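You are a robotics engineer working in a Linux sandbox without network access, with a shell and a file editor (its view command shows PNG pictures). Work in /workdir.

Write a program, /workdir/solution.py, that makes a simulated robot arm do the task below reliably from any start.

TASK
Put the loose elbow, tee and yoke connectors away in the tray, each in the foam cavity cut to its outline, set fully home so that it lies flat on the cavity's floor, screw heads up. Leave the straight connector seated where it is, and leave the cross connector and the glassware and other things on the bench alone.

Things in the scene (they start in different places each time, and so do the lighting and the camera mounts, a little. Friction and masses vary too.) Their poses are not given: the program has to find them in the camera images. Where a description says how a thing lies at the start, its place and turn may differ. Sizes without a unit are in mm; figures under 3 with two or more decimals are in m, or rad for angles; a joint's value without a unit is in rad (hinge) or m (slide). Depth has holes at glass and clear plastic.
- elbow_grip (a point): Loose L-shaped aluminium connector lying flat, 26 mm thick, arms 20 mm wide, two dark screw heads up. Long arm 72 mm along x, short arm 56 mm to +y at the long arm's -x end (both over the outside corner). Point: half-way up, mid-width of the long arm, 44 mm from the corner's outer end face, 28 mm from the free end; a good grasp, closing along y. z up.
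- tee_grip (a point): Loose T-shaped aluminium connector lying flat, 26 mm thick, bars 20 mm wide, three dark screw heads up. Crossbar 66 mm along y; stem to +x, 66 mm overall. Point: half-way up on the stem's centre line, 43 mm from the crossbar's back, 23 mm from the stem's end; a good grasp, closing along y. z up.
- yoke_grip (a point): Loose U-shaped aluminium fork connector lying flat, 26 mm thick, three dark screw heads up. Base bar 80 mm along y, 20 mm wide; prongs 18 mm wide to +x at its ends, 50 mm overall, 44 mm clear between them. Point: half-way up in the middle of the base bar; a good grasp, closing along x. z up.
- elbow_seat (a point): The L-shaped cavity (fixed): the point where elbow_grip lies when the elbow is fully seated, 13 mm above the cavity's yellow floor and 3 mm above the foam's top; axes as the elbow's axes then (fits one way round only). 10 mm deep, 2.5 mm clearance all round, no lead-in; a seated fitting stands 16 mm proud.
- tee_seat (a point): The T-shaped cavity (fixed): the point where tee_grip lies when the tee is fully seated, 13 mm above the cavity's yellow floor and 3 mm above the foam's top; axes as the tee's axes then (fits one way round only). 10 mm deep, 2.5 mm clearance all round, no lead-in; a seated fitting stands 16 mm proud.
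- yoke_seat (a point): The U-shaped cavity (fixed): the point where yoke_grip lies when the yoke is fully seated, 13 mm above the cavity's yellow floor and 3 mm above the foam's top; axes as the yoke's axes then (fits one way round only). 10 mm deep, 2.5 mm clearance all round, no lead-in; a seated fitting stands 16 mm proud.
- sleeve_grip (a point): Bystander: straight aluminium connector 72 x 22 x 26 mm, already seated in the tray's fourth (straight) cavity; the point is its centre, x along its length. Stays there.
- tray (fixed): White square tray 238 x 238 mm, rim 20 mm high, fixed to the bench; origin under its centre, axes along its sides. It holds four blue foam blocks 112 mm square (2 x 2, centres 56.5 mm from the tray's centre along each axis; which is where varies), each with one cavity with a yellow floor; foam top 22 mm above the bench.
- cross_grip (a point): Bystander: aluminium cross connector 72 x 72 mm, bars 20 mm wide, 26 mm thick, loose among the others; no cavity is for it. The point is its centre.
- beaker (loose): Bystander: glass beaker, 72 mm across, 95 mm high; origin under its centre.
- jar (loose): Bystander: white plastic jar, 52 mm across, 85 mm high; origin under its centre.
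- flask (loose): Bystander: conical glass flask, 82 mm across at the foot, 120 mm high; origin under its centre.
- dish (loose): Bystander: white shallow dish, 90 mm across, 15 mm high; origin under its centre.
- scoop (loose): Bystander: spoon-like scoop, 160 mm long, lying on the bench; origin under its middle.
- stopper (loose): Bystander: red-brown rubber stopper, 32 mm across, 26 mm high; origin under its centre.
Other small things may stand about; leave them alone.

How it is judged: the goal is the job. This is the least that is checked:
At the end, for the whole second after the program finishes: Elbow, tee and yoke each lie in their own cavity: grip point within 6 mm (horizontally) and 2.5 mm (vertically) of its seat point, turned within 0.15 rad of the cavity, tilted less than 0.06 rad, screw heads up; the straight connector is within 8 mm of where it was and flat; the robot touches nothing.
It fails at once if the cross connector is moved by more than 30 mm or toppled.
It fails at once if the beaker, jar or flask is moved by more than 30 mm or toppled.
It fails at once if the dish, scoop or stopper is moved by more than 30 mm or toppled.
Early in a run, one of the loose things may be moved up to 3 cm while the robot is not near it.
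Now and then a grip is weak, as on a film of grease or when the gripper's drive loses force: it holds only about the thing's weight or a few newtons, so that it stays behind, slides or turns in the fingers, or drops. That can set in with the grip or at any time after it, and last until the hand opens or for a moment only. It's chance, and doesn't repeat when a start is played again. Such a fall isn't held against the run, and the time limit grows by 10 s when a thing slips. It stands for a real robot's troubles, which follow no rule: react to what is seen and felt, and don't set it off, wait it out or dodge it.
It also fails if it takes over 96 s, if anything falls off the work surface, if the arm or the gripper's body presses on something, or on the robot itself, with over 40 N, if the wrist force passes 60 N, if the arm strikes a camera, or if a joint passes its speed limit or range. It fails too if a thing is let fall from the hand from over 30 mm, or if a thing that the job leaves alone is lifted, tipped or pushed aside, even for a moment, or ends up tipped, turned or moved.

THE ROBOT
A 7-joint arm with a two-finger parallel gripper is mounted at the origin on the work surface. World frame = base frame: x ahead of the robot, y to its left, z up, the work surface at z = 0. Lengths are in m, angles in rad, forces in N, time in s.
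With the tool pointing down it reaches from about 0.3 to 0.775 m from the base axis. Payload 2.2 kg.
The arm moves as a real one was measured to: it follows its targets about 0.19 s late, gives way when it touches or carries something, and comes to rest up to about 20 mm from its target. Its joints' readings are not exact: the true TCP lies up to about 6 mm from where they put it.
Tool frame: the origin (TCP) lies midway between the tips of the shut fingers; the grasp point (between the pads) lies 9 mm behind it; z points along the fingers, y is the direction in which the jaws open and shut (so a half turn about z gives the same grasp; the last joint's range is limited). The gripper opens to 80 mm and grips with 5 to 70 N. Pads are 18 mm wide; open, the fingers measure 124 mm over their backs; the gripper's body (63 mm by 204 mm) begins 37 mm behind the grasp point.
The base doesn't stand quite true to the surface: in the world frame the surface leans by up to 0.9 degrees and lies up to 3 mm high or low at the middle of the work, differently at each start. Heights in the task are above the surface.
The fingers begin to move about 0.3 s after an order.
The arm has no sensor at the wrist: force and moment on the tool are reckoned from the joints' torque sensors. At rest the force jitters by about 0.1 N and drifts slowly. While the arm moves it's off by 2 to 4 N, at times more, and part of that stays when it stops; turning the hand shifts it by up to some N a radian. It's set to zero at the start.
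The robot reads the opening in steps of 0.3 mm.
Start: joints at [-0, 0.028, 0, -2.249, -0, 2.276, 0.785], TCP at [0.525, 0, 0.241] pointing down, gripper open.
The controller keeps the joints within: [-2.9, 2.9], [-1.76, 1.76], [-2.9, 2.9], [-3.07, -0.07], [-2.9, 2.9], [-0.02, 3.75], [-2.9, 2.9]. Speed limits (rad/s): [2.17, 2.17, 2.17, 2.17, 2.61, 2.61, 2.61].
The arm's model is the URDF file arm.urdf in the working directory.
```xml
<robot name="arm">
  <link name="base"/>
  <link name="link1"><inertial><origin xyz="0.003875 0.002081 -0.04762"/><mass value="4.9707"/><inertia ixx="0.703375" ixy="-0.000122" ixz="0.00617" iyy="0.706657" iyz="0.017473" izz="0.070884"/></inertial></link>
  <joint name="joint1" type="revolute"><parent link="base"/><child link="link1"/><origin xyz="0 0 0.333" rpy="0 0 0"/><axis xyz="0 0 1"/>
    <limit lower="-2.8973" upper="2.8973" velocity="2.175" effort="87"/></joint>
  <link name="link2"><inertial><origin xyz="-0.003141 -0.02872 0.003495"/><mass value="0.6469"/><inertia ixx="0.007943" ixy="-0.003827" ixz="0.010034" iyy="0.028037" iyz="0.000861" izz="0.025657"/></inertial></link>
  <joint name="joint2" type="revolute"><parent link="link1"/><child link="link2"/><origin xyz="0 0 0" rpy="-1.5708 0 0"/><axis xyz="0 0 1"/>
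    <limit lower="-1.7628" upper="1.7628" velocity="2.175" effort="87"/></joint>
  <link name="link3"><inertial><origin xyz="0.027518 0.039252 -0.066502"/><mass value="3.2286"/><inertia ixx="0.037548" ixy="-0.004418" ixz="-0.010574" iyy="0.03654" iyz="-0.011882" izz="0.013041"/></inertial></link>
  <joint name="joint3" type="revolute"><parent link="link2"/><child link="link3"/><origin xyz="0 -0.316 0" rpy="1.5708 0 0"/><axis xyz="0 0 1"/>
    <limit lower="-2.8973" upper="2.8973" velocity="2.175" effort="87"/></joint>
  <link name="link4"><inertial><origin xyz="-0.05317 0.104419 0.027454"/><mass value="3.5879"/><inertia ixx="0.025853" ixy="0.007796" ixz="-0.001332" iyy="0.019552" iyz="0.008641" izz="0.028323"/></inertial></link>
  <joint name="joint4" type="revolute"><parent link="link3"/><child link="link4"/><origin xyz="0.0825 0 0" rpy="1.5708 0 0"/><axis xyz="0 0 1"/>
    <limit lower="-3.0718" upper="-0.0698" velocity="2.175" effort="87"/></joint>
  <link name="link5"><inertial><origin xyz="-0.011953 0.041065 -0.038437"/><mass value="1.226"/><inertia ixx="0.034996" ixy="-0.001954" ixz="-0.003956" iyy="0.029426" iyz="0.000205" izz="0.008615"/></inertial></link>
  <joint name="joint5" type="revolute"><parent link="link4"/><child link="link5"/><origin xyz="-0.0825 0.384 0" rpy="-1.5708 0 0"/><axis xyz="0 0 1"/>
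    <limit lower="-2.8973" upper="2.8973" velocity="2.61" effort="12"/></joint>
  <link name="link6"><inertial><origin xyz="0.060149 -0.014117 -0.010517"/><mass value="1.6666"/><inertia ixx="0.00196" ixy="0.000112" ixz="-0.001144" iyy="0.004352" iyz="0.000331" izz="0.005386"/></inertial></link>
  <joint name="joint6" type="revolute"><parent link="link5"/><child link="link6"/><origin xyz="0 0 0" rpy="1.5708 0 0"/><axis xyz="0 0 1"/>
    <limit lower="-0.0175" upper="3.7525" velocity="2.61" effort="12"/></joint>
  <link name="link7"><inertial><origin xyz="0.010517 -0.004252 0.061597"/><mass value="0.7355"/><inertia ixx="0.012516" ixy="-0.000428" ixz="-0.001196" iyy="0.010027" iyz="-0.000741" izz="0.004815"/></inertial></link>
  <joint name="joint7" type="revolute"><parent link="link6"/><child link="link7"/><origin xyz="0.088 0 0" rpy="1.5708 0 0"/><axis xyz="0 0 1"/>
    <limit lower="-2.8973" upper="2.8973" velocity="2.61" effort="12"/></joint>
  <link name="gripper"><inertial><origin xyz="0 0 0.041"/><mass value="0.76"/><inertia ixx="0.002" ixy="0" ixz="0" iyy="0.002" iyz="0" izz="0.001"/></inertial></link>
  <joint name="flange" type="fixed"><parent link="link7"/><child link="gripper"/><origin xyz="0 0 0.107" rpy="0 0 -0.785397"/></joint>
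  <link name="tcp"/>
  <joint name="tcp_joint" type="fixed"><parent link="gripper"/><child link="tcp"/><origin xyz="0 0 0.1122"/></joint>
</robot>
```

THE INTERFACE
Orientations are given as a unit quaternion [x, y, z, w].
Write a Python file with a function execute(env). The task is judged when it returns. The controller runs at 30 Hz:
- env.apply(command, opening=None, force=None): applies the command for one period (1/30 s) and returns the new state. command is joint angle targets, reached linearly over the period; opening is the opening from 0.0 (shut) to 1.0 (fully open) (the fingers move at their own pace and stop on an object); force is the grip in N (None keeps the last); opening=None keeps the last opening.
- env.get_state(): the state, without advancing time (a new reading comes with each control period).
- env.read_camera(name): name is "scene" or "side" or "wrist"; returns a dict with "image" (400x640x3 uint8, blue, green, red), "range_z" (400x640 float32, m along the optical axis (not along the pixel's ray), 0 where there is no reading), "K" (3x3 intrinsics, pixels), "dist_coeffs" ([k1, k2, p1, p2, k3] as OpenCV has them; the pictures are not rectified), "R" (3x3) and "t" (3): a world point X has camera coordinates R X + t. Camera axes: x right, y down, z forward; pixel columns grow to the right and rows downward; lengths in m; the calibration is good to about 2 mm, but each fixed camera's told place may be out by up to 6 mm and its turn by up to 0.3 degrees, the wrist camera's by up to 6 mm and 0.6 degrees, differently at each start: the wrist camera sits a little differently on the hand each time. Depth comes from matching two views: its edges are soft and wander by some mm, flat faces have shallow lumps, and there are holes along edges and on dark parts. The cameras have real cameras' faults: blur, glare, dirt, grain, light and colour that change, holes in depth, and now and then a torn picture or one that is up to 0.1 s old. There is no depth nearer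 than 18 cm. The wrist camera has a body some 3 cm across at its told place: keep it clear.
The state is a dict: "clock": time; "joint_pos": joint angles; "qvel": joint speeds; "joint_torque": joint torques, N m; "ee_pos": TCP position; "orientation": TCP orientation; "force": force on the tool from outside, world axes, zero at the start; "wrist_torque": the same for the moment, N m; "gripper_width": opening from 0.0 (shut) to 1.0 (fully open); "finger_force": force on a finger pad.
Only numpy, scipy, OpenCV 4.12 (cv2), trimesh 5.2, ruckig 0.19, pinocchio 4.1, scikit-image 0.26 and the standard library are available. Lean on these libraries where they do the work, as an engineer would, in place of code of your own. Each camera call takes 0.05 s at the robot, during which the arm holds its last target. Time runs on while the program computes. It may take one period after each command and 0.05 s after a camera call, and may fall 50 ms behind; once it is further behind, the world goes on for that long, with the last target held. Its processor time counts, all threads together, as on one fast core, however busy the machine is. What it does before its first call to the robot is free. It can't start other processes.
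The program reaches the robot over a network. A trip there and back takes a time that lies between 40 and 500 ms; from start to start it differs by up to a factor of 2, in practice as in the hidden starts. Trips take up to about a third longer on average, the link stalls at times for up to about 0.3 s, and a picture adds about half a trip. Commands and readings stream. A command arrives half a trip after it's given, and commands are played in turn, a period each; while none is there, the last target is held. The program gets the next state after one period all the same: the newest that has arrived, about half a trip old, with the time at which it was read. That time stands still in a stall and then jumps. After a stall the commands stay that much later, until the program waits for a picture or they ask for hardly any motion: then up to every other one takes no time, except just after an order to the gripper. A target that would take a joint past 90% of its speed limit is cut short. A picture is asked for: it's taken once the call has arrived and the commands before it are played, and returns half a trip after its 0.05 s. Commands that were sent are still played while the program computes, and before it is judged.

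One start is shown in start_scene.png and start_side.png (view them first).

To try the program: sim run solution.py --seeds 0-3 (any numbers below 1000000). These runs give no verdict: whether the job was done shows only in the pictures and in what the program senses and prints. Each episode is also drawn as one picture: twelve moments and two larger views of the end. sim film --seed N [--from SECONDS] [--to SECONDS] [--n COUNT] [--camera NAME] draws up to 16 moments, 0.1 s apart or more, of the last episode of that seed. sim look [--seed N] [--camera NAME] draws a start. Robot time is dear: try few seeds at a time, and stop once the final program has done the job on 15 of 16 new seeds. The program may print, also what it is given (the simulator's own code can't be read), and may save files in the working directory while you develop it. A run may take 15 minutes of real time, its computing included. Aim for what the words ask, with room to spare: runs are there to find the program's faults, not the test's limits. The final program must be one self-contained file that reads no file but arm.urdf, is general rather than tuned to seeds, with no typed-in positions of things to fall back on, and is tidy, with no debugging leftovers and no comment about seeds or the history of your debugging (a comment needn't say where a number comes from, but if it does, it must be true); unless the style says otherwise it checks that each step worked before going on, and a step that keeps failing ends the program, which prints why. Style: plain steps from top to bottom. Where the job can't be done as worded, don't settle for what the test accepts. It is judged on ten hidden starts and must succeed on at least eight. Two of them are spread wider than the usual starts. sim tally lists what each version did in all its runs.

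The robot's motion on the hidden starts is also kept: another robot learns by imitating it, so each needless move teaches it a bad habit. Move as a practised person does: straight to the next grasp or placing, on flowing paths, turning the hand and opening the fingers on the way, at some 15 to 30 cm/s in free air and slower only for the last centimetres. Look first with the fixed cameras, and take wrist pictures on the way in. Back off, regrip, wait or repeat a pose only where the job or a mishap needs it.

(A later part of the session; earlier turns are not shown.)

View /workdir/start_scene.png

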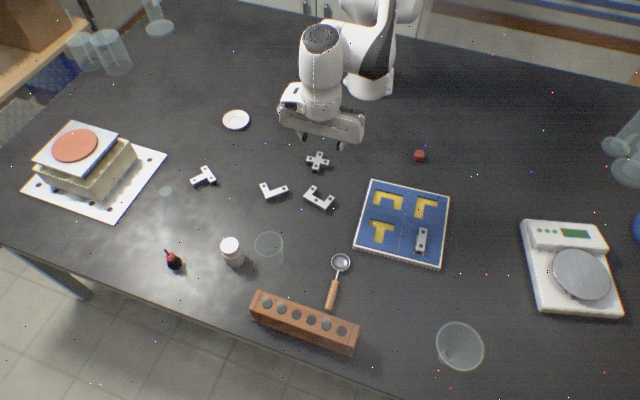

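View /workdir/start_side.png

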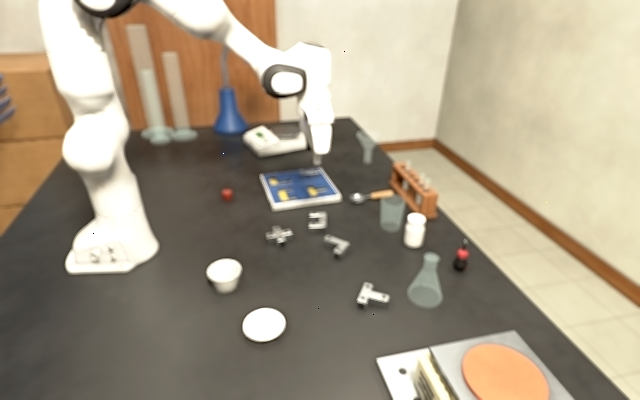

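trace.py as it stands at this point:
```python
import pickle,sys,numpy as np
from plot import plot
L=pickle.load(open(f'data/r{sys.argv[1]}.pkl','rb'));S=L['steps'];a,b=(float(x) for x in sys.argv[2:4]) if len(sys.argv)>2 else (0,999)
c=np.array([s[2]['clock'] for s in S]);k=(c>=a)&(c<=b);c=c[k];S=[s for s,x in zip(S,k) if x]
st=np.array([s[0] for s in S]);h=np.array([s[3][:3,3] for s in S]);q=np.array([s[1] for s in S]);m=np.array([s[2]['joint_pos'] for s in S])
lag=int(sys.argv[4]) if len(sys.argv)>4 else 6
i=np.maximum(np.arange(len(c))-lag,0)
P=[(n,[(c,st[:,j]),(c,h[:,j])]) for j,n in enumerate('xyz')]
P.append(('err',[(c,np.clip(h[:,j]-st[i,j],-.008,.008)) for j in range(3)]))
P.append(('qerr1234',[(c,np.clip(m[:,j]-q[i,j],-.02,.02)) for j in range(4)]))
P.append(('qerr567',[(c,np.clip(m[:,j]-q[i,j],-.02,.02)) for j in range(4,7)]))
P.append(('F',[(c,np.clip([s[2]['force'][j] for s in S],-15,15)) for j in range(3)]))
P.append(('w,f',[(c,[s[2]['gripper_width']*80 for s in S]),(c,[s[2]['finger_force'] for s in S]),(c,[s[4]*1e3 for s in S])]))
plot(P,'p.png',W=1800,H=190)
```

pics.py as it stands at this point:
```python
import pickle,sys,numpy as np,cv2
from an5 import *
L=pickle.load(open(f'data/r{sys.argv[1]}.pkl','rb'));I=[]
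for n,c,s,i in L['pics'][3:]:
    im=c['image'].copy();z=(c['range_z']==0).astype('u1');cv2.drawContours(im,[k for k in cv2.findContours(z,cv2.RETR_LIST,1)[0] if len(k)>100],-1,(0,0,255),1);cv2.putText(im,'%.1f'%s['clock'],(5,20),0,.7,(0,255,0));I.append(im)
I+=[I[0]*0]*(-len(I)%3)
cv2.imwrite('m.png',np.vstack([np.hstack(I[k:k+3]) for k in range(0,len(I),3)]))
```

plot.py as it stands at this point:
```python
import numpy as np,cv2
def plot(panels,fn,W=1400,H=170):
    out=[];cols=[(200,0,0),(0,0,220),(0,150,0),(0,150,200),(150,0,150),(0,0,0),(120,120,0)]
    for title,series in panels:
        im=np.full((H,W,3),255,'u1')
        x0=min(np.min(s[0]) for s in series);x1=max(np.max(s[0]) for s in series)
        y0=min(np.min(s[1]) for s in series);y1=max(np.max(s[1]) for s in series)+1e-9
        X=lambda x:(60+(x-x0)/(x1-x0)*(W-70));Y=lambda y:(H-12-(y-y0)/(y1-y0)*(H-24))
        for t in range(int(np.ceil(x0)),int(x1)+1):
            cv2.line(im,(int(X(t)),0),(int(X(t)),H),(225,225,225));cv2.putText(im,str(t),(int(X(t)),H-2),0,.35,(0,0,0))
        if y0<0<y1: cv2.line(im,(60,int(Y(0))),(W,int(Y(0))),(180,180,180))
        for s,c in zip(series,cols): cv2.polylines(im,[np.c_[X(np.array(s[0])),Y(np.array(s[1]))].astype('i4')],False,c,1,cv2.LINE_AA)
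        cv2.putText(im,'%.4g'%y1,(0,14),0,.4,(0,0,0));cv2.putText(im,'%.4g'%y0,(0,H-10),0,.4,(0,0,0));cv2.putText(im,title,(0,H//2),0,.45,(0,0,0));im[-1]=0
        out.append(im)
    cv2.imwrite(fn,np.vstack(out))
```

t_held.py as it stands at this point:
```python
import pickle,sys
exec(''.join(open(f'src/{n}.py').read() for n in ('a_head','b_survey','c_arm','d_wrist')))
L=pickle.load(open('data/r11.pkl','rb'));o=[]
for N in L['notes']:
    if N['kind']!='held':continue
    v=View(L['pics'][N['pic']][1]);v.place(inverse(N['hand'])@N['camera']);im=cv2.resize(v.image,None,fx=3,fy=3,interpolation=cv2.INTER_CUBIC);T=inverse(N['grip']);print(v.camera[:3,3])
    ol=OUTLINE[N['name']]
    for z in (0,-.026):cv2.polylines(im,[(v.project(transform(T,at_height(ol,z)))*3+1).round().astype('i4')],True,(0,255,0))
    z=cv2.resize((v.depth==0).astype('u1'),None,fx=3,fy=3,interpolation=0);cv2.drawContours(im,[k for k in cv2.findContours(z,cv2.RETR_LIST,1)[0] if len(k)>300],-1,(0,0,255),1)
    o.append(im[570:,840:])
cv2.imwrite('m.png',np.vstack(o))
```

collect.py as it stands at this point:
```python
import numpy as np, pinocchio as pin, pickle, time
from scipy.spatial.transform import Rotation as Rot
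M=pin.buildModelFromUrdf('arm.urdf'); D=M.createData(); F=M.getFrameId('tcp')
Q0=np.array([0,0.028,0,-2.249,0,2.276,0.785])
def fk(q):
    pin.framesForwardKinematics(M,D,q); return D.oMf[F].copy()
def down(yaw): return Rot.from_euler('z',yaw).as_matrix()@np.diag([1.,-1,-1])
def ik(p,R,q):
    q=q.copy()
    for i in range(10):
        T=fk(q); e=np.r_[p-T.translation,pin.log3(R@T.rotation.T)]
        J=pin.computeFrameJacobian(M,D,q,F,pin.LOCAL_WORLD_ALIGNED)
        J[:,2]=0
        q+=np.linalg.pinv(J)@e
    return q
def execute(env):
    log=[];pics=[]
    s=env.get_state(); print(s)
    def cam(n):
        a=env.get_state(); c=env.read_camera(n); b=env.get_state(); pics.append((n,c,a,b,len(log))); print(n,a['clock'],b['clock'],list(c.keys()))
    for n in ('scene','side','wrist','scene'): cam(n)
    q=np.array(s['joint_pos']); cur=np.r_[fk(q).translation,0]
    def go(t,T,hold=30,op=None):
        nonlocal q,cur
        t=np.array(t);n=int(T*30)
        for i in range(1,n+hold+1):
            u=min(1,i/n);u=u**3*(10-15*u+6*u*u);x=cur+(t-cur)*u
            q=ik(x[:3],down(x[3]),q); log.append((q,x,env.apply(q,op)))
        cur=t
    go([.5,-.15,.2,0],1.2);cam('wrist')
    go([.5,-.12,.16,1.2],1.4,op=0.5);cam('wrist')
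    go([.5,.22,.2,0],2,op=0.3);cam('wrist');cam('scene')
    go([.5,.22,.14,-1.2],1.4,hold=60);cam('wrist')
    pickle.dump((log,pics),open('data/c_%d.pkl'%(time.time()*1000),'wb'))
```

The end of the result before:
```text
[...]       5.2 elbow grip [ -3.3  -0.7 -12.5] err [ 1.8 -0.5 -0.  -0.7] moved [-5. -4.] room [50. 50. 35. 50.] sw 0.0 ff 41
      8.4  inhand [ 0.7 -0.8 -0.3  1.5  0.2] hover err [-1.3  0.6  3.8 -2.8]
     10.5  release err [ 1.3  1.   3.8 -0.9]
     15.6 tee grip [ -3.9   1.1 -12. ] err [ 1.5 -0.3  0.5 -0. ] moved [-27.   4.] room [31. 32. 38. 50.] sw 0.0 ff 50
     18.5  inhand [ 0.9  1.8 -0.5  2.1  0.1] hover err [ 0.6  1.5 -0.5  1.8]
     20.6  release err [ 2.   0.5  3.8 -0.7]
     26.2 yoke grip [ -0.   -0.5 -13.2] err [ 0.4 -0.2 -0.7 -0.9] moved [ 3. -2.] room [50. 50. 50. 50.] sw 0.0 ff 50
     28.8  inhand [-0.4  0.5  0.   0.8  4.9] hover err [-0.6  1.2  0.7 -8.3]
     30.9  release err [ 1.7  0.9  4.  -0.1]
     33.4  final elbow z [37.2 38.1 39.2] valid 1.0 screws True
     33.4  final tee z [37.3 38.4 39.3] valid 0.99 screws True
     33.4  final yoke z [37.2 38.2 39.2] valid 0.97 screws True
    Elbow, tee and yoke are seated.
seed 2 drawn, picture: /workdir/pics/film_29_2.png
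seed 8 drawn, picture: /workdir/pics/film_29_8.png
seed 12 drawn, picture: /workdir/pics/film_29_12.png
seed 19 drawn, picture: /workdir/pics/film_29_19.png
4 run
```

```bash
cd /workdir; sim film --seed 2 --from 24 --to 28 --n 6 --camera side; sim film --seed 12 --from 5.4 --to 6.6 --n 12 --camera wrist; python trace.py 12 4 9 7; python pics.py 2
```

View /workdir/pics/film_29_2.png

View /workdir/m.png

View /workdir/p.png

```text
picture: /workdir/pics/part_0_2.png
picture: /workdir/pics/part_1_12.png
```

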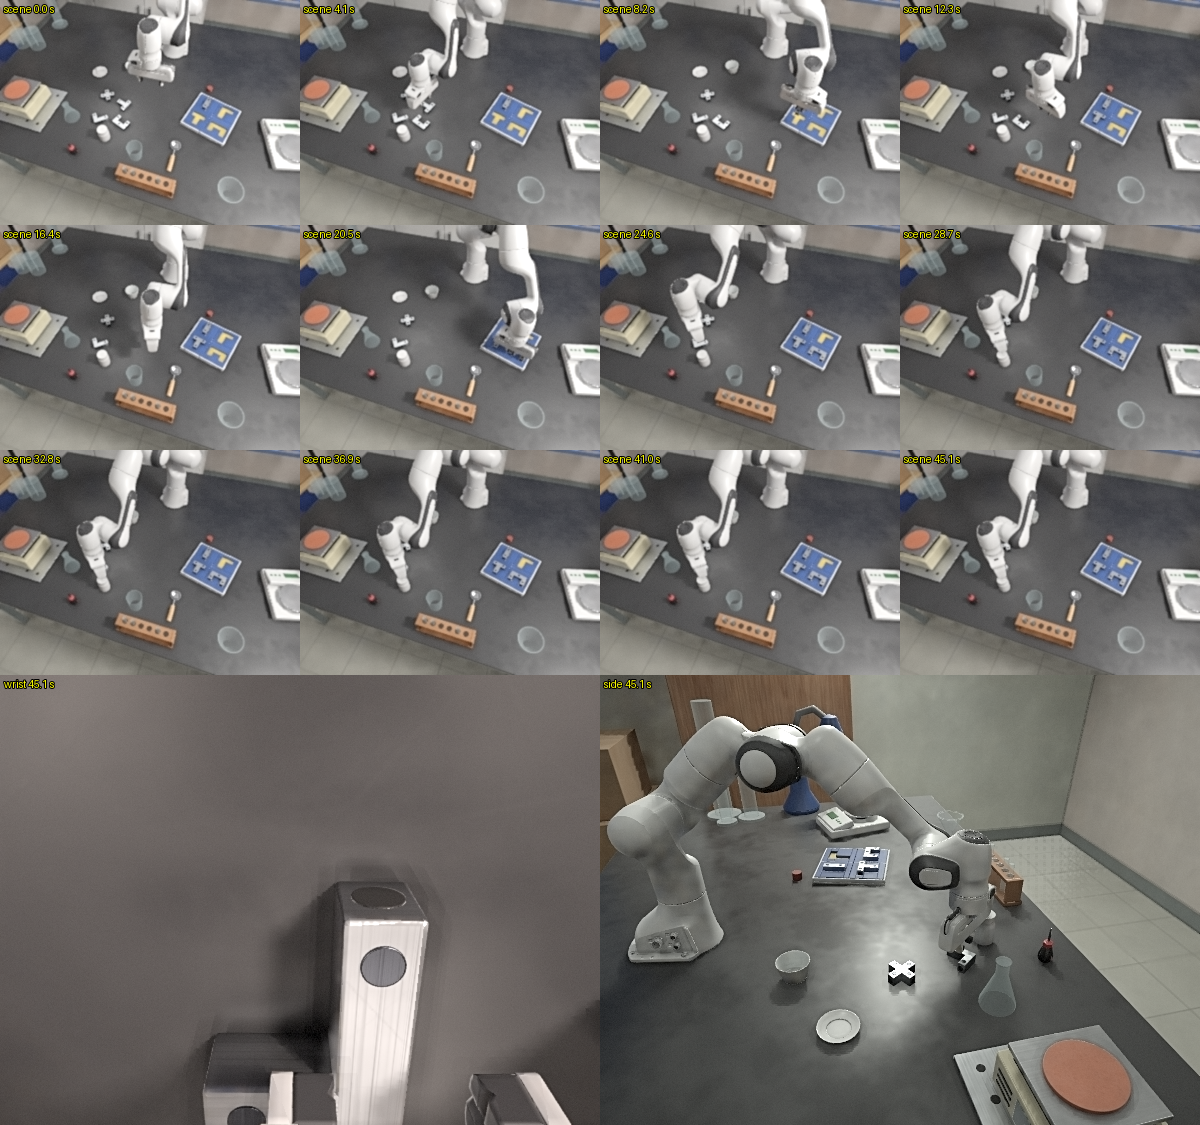

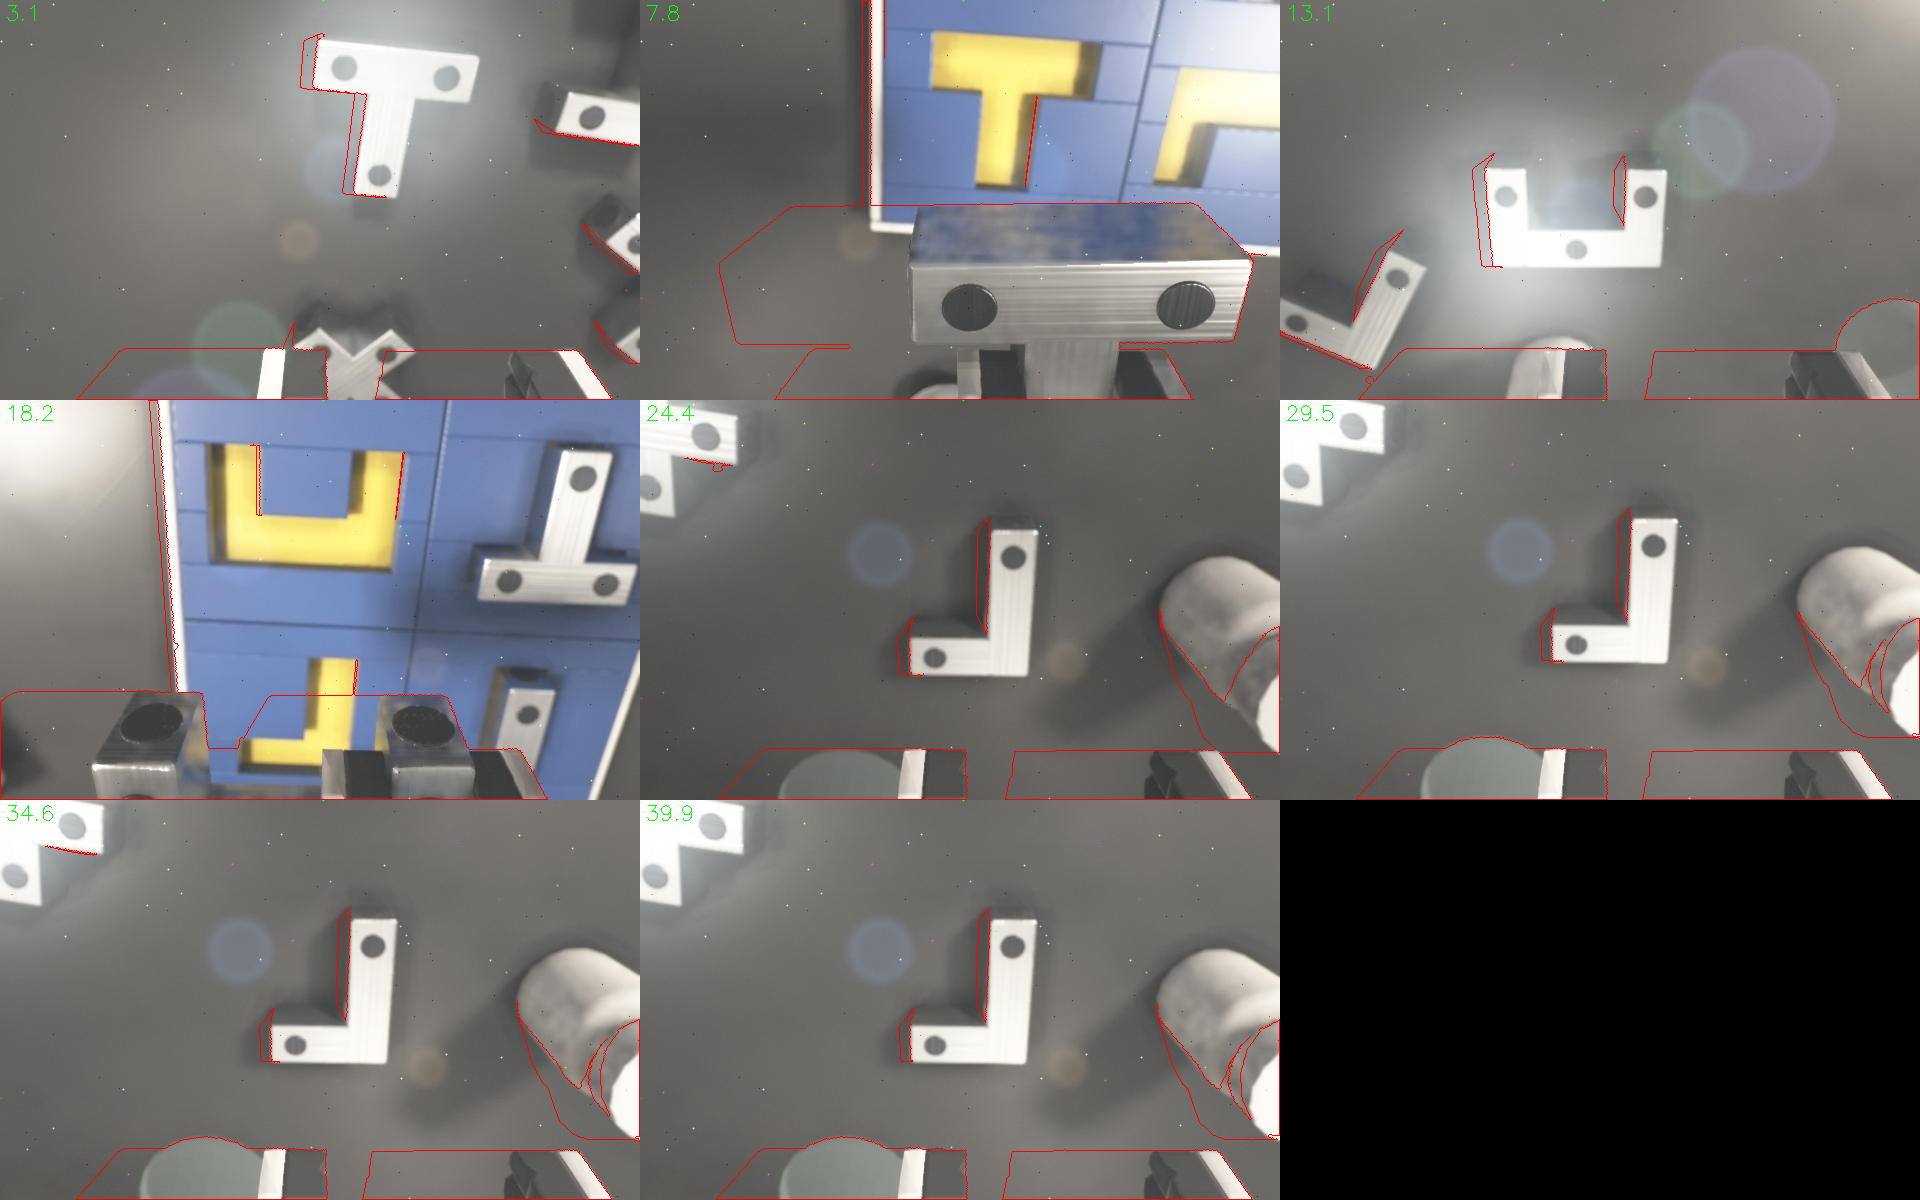

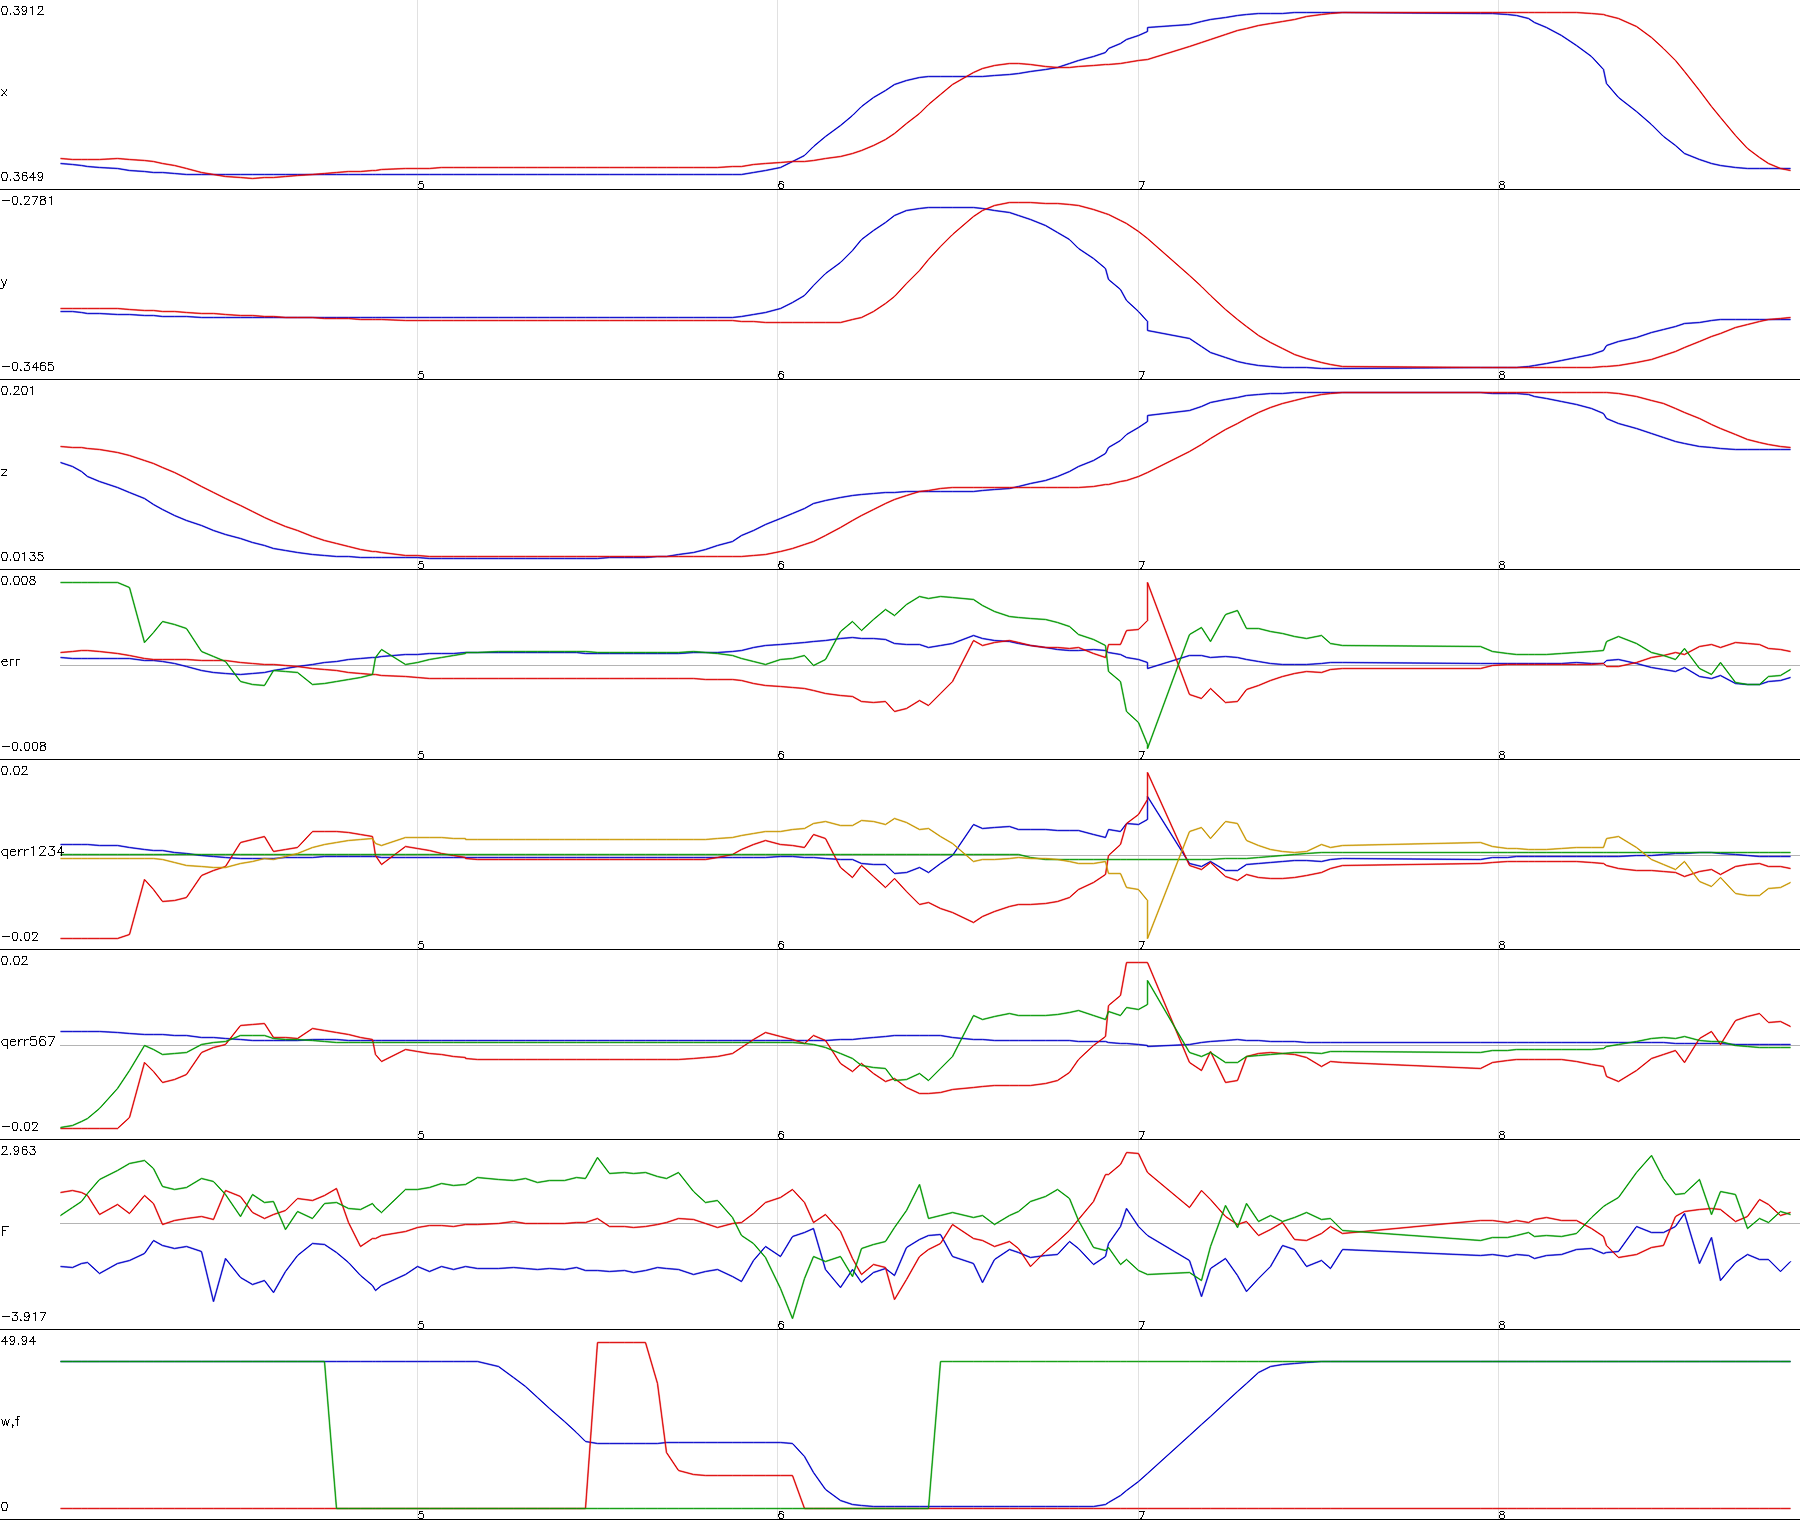

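```bash
cd /workdir; export OMP_NUM_THREADS=1 OPENBLAS_NUM_THREADS=1; cat > t_room.py <<'E'
import pickle,sys
exec(''.join(open(f'src/{n}.py').read() for n in ('a_head','b_survey','c_arm','d_wrist','e_plan','f_job')))
np.set_printoptions(precision=0,suppress=True,linewidth=160)
L=pickle.load(open('data/r2.pkl','rb'))
class A:
    def __init__(s):s.i=-1
    def picture(s,n):s.i+=1;return View(L['pics'][s.i][1])
lay=Layout(A());n='elbow'
def show():
    for x,y,d,c in GRIPS[n]:
        print((x,y,round(d,1)),*[clearances(lay.parts[n]@pose((x*MM,y*MM,-GRIP_DEPTH),d+f),lay.around(n),OPENING)*1e3 for f in (0,np.pi)])
show()
N=[N for N in L['notes'] if N['kind']=='look'][5];v=View(L['pics'][N['pic']][1]);v.place(N['camera'])
part=locate_part(v,n,pose(middle_of(n,lay.parts[n])),.048);lay.update(v,n,part);show()
g=grid_about(part[:2,3],.22,.0005);im=v.colour_at(at_height(g,0.)).astype('u1');px=lambda p:((p[...,:2]-g[0,0])/.0005)[...,::-1].round().astype('i4')
for o in lay.obstacles:cv2.putText(im,'%d'%round(o[2]*100),tuple(px(o)+[-3,3]),0,.27,(0,255,255) if o[2]<.05 else (0,0,255))
cv2.polylines(im,[px(transform(part,at_height(OUTLINE[n],0.)))],True,(0,200,0),1)
cv2.polylines(im,[px(transform(part@pose((-.034,.027,0),np.pi/2),np.array([[32,102,0],[32,-102,0],[-32,-102,0],[-32,102,0]])*MM))],True,(255,200,0),1)
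cv2.imwrite('m.png',im)
sc,sd=L['pics'][0][1],L['pics'][1][1]
o=[]
for c in (sc,sd):
    i=c['image'].copy();i[c['range_z']==0]//=2;i[c['range_z']==0,2]+=100;o.append(i)
cv2.imwrite('p.png',np.hstack(o))
E
python t_room.py
```

View /workdir/m.png

View /workdir/p.png

```text
(-5, 0, 0) [ 5.  8.  0. 50.] [ 5.  8.  0. 42.]
(6, 0, 0) [16. 15.  0. 50.] [16. 15.  0. 43.]
(17, 0, 0) [21. 20.  0. 49.] [21. 20.  0. 42.]
(-34, 27, 1.6) [45. 41.  0. 39.] [45. 41.  0.  9.]
(-34, 36, 1.6) [45. 37.  0. 40.] [45. 37.  0. 18.]
(-5, 0, 0) [38. 30.  0. 50.] [38. 30.  0. 39.]
(6, 0, 0) [39. 31.  0. 50.] [39. 31.  0. 38.]
(17, 0, 0) [42. 34.  0. 49.] [42. 34.  0. 38.]
(-34, 27, 1.6) [44. 36.  0. 33.] [44. 36.  0. 10.]
(-34, 36, 1.6) [40. 31.  0. 34.] [40. 31.  0. 17.]
```

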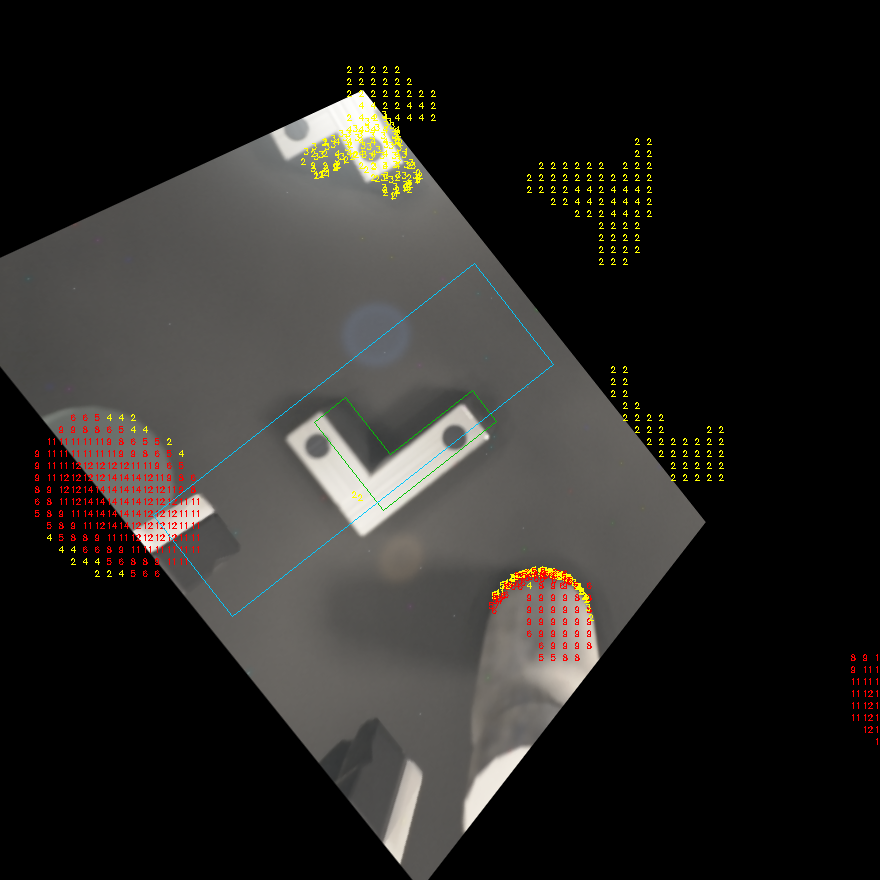

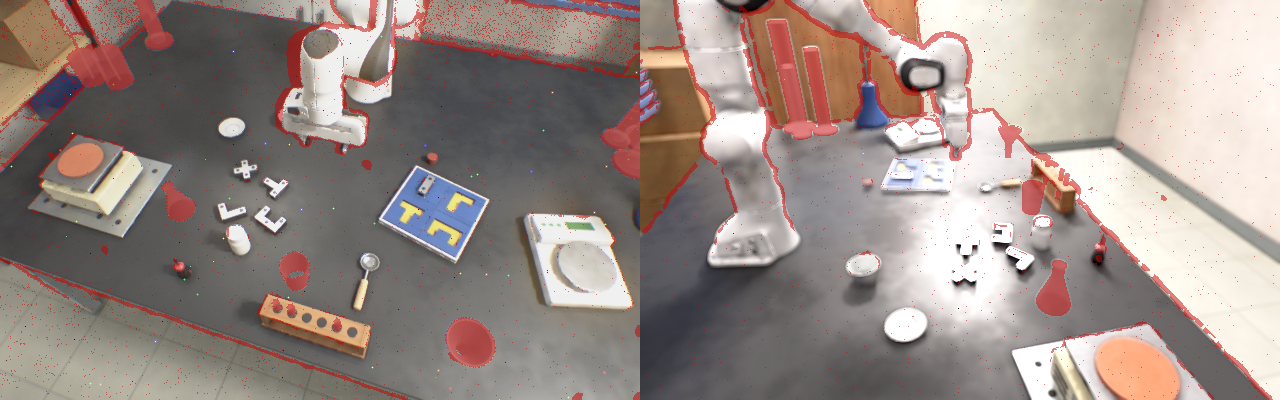

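```bash
cd /workdir; export OMP_NUM_THREADS=1 OPENBLAS_NUM_THREADS=1; cat > fit3.py <<'E'
import pickle,sys
exec(''.join(open(f'src/{n}.py').read() for n in ('a_head','b_survey','c_arm')))
from plot import plot
np.set_printoptions(precision=3,suppress=True,linewidth=160)
M=pin.buildModelFromUrdf('arm.urdf');D=M.createData();Fl=M.getFrameId('gripper')
rows=[]
for s in sys.argv[1:]:
    L=pickle.load(open(f'data/r{s}.pkl','rb'));S=L['steps'];cmd=np.array([c[0] for c in L['cmd']]);load=np.array([c[1] for c in L['cmd']])
    m=np.array([x[2]['joint_pos'] for x in S]);v=np.array([x[2]['qvel'] for x in S]);c=np.array([x[2]['clock'] for x in S]);ref=np.array([x[1] for x in S])
    cuts=sorted({p[3] for p in L['pics']})
    for a,b in zip(cuts,cuts[1:]):
        # the descent that follows a picture
        z=np.array([x[0][2] for x in S[a:b]])
        if len(z)<60 or z[20]>z[0]-.02:continue
        e=a+np.argmax(z<z[:75].min()+.002);held=load[a+5]>0
        k=np.arange(a+9,e+(-6 if held else 6));t=c[k]-(c[k]-k/30).max()
        best=None
        J=[pin.computeFrameJacobian(M,D,m[i],Fl,pin.LOCAL_WORLD_ALIGNED).copy() for i in k]
        acc=np.gradient(ndimage.gaussian_filter1d(v,1,axis=0),axis=0)[k]*30
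        G=np.array([pin.computeGeneralizedGravity(M,D,m[i]).copy() for i in k]);I=np.array([pin.rnea(M,D,m[i],v[i],x).copy() for i,x in zip(k,acc)])-G
        for d in np.arange(.1,.5,.004):
            tg=np.stack([np.interp(t-d,np.arange(len(cmd))/30,cmd[:,j]) for j in range(7)],1)
            tau=np.array([(JOINT_SPRING+j.T@FLANGE_SPRING@j)@(g-m[i])-(np.diag([4,6,5,5,3,2,1])+j.T@FLANGE_DAMPER@j)@v[i]-load[i]*j[2] for i,j,g in zip(k,J,tg)])-I
            r=tau-TORQUE_BIAS-(FRICTION+FRICTION_PER_LOAD*abs(G))*np.sign(v[k]);w=abs(v[k])>.01
            cost=sum(np.std(r[w[:,j],j]) for j in (1,3,5) if w[:,j].sum()>5)
            if best is None or cost<best[0]:best=cost,d,r,w
        _,d,r,w=best
        print(s,'held' if held else 'free','r=%.2f'%np.hypot(*S[e][0][:2]),'d=%.2f'%d,'cost %.2f'%_,*[f'j{j+1}{"+-"[sg<0]} {np.median(r[u,j]):5.2f}({u.sum()})' for j in (1,3,5) for sg in (1,-1) for u in [w[:,j]&(v[k,j]*sg>0)] if u.sum()>3],'G',G[-1,[1,3]])
E
python fit3.py 8 12 19 2
```

```text
8 free r=0.47 d=0.30 cost 1.02 j2+  0.27(28) j4+ -0.03(26) j6+  0.02(28) G [-32.457  12.96 ]
8 held r=0.64 d=0.24 cost 0.45 j2+ -0.32(33) j4+ -0.09(25) j6+ -0.06(32) G [-45.207  18.374]
8 free r=0.57 d=0.25 cost 0.54 j2+  0.06(28) j4+ -0.23(13) j6+  0.13(26) G [-40.521  15.905]
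8 held r=0.53 d=0.24 cost 0.51 j2+  0.16(33) j4+ -0.14(12) j4-  0.05(19) j6+  0.27(33) G [-36.58   15.087]
8 free r=0.62 d=0.24 cost 0.40 j2+ -0.35(27) j4+ -0.06(12) j4-  0.07(13) j6+  0.19(29) G [-43.964  17.247]
8 held r=0.64 d=0.22 cost 0.54 j2+ -0.48(28) j4+  0.00(15) j4-  0.12(13) j6+  0.33(31) G [-44.988  18.126]
12 free r=0.49 d=0.22 cost 0.77 j2+  0.89(22) j2- -0.11(20) j4+  0.14(7) j4-  0.07(34) j6+  0.02(46) G [-28.007  17.833]
12 free r=0.49 d=0.22 cost 0.43 j2+  0.37(30) j4+ -0.25(19) j6+  0.05(29) G [-34.052  13.305]
12 free r=0.49 d=0.21 cost 0.40 j2+  0.50(28) j4+ -0.25(20) j6+  0.07(26) G [-34.141  13.375]
12 held r=0.67 d=0.21 cost 0.36 j2+ -0.72(33) j4+  0.11(26) j6+  0.05(33) G [-47.122  19.003]
12 free r=0.57 d=0.22 cost 0.34 j2+ -0.09(30) j4+ -0.02(27) j6+  0.05(30) G [-40.039  15.774]
12 held r=0.53 d=0.20 cost 0.57 j2+  0.16(33) j4+ -0.15(14) j4-  0.08(15) j6+  0.22(33) G [-36.113  14.838]
12 free r=0.71 d=0.18 cost 1.04 j2+  0.79(27) j4+ -0.51(18) j4- -0.15(8) j6+  0.34(29) G [-49.929  19.711]
12 held r=0.59 d=0.18 cost 1.37 j2+  1.99(29) j4+ -0.72(29) j6+  0.09(31) G [-40.926  16.819]
19 free r=0.57 d=0.24 cost 0.53 j2+ -0.10(27) j4+ -0.24(13) j4-  0.04(12) j6+  0.05(27) G [-39.861  15.601]
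19 held r=0.47 d=0.25 cost 0.41 j2+  0.67(35) j4+ -0.32(31) j6+  0.06(35) G [-31.949  13.44 ]
19 free r=0.55 d=0.24 cost 0.96 j2+ -0.13(26) j4+  0.27(9) j4-  0.10(19) j6+  0.19(29) G [-38.827  15.234]
19 held r=0.64 d=0.24 cost 0.49 j2+ -0.48(33) j4+  0.04(28) j6+  0.09(33) G [-44.893  18.226]
19 free r=0.59 d=0.21 cost 0.89 j2+  1.14(28) j4+ -0.45(19) j4-  0.08(5) j6+  0.39(28) G [-41.539  16.367]
19 held r=0.55 d=0.24 cost 0.43 j2+ -0.21(34) j4+  0.10(31) j6+  0.06(34) G [-37.702  15.499]
2 free r=0.56 d=0.22 cost 0.72 j2+  0.43(28) j4+ -0.23(20) j6+  0.15(28) G [-39.204  15.247]
2 held r=0.57 d=0.22 cost 0.49 j2+  0.06(30) j4+ -0.23(14) j4- -0.01(17) j6+  0.23(32) G [-39.748  16.265]
2 free r=0.65 d=0.27 cost 0.42 j2+ -1.06(25) j4+  0.39(17) j4-  0.54(5) j6+  0.29(26) G [-46.109  18.054]
2 held r=0.63 d=0.19 cost 1.83 j2+  1.74(33) j4+ -0.39(24) j6+  0.20(33) G [-44.107  17.992]
2 free r=0.70 d=0.10 cost 3.71 j2+  8.33(25) j4+ -3.64(18) j4- -2.72(10) j6+  0.44(27) G [-49.23   19.754]
2 free r=0.70 d=0.10 cost 3.86 j2+  6.00(29) j4+ -2.42(19) j6+  0.35(28) G [-49.153  19.728]
2 free r=0.70 d=0.10 cost 3.91 j2+  6.59(29) j4+ -3.85(20) j6+  0.31(30) G [-49.248  19.75 ]
```

```bash
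cd /workdir; export OMP_NUM_THREADS=1 OPENBLAS_NUM_THREADS=1; python - <<'E'
open('ident2.py','w').write(open('collect.py').read().split('def execute')[0]+'''
def execute(env):
    log=[];q=Q0.copy()
    def goq(t,T,smooth):
        nonlocal q
        n=int(T*30);a=q.copy()
        for i in range(1,n+1):
            u=i/n
            if smooth:u=u**3*(10-15*u+6*u*u)
            q=a+(t-a)*u;log.append((q,smooth,env.apply(q)))
    for k,(r,z) in enumerate(((.38,.085),(.47,.085),(.56,.085),(.65,.085),(.72,.09),(.55,.15))):
        c=ik(np.array([r*np.cos(.45),r*np.sin(.45),z]),down(.45),Q0)
        a=np.array([0,.04,0,.075,0,.07,0]);b=np.array([0,.02,0,-.035,0,.06,0])
        goq(c-a,2 if k==0 else 1.2,True);goq(c+a,2.6,False);goq(c-a,2.6,False)
        goq(c-b,.6,True);goq(c+b,1.8,False);goq(c-b,1.8,False)
    pickle.dump(log,open('data/id2.pkl','wb'))
''')
E
sim run ident2.py --seeds 11
cat > fit4.py <<'E'
import pickle,sys
exec(''.join(open(f'src/{n}.py').read() for n in ('a_head','b_survey','c_arm')))
from plot import plot
np.set_printoptions(precision=3,suppress=True,linewidth=160)
M=pin.buildModelFromUrdf('arm.urdf');D=M.createData();Fl=M.getFrameId('gripper')
def load(log,d):
    q=np.array([l[0] for l in log]);m=np.array([l[2]['joint_pos'] for l in log]);v=np.array([l[2]['qvel'] for l in log]);c=np.array([l[2]['clock'] for l in log]);t=np.arange(len(q))/30;c-=(c-t).max()
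    tg=np.stack([np.interp(c-d,t,q[:,j]) for j in range(7)],1);J=[pin.computeFrameJacobian(M,D,x,Fl,pin.LOCAL_WORLD_ALIGNED).copy() for x in m]
    tau=np.array([(JOINT_SPRING+j.T@FLANGE_SPRING@j)@(g-x)-(np.diag([4,6,5,5,3,2,1])+j.T@FLANGE_DAMPER@j)@u for j,g,x,u in zip(J,tg,m,v)])
    G=np.array([pin.computeGeneralizedGravity(M,D,x).copy() for x in m]);ok=ndimage.maximum_filter1d(abs(v).max(1),13)<.11
    return t,tau,v,G,ok,m
log=pickle.load(open('data/id2.pkl','rb'))
for d in (.14,.17,.2,.23,.26):
    t,tau,v,G,ok,m=load(log,d);out=[]
    for j in (1,3,5):
        w=ok&(abs(v[:,j])>.008);s=np.sign(v[w,j]);A=np.c_[np.ones(w.sum()),G[w,j],s,s*abs(G[w,j])]
        if j==5:A=A[:,[0,2]]
        r=least_squares(lambda k:A@k-tau[w,j],np.zeros(A.shape[1]),loss='soft_l1',f_scale=.05);out+=[r.x,np.median(abs(r.fun)).round(3)]
    print(d,*out)
t,tau,v,G,ok,m=load(log,float(sys.argv[1]))
F=TORQUE_BIAS+(FRICTION+FRICTION_PER_LOAD*abs(G))*np.sign(v)*(abs(v)>.008)
plot([p for j in (1,3,5) for p in ((f'j{j+1}',[(t,np.clip(tau[:,j],-5,4)),(t,F[:,j])]),('G',[(t,G[:,j])]))],'p.png',W=1800,H=220)
E
python fit4.py .2
```

View /workdir/p.png

```text
seed 11: ran (65.91 s)
  peaks (forces smoothed over 0.04 s; joint_speed as a share of its limit): {'wrist_N': 1.37, 'joint_speed': 0.59}
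seed 11 drawn, picture: /workdir/pics/film_30_11.png
1 run
0.14 [ 0.948  0.071 -0.108  0.038] 0.541 [-0.753  0.086  1.478  0.021] 0.321 [-0.213  1.176] 0.281
0.17 [0.712 0.062 0.044 0.033] 0.425 [-0.85   0.09   1.28   0.021] 0.283 [-0.217  1.073] 0.215
0.2 [0.513 0.056 0.24  0.027] 0.319 [-1.026  0.099  1.076  0.022] 0.257 [-0.214  0.975] 0.141
0.23 [0.352 0.051 0.557 0.017] 0.178 [-1.193  0.107  0.855  0.024] 0.274 [-0.199  0.89 ] 0.118
0.26 [0.166 0.046 0.896 0.009] 0.174 [-1.273  0.111  0.574  0.029] 0.252 [-0.174  0.816] 0.105
```

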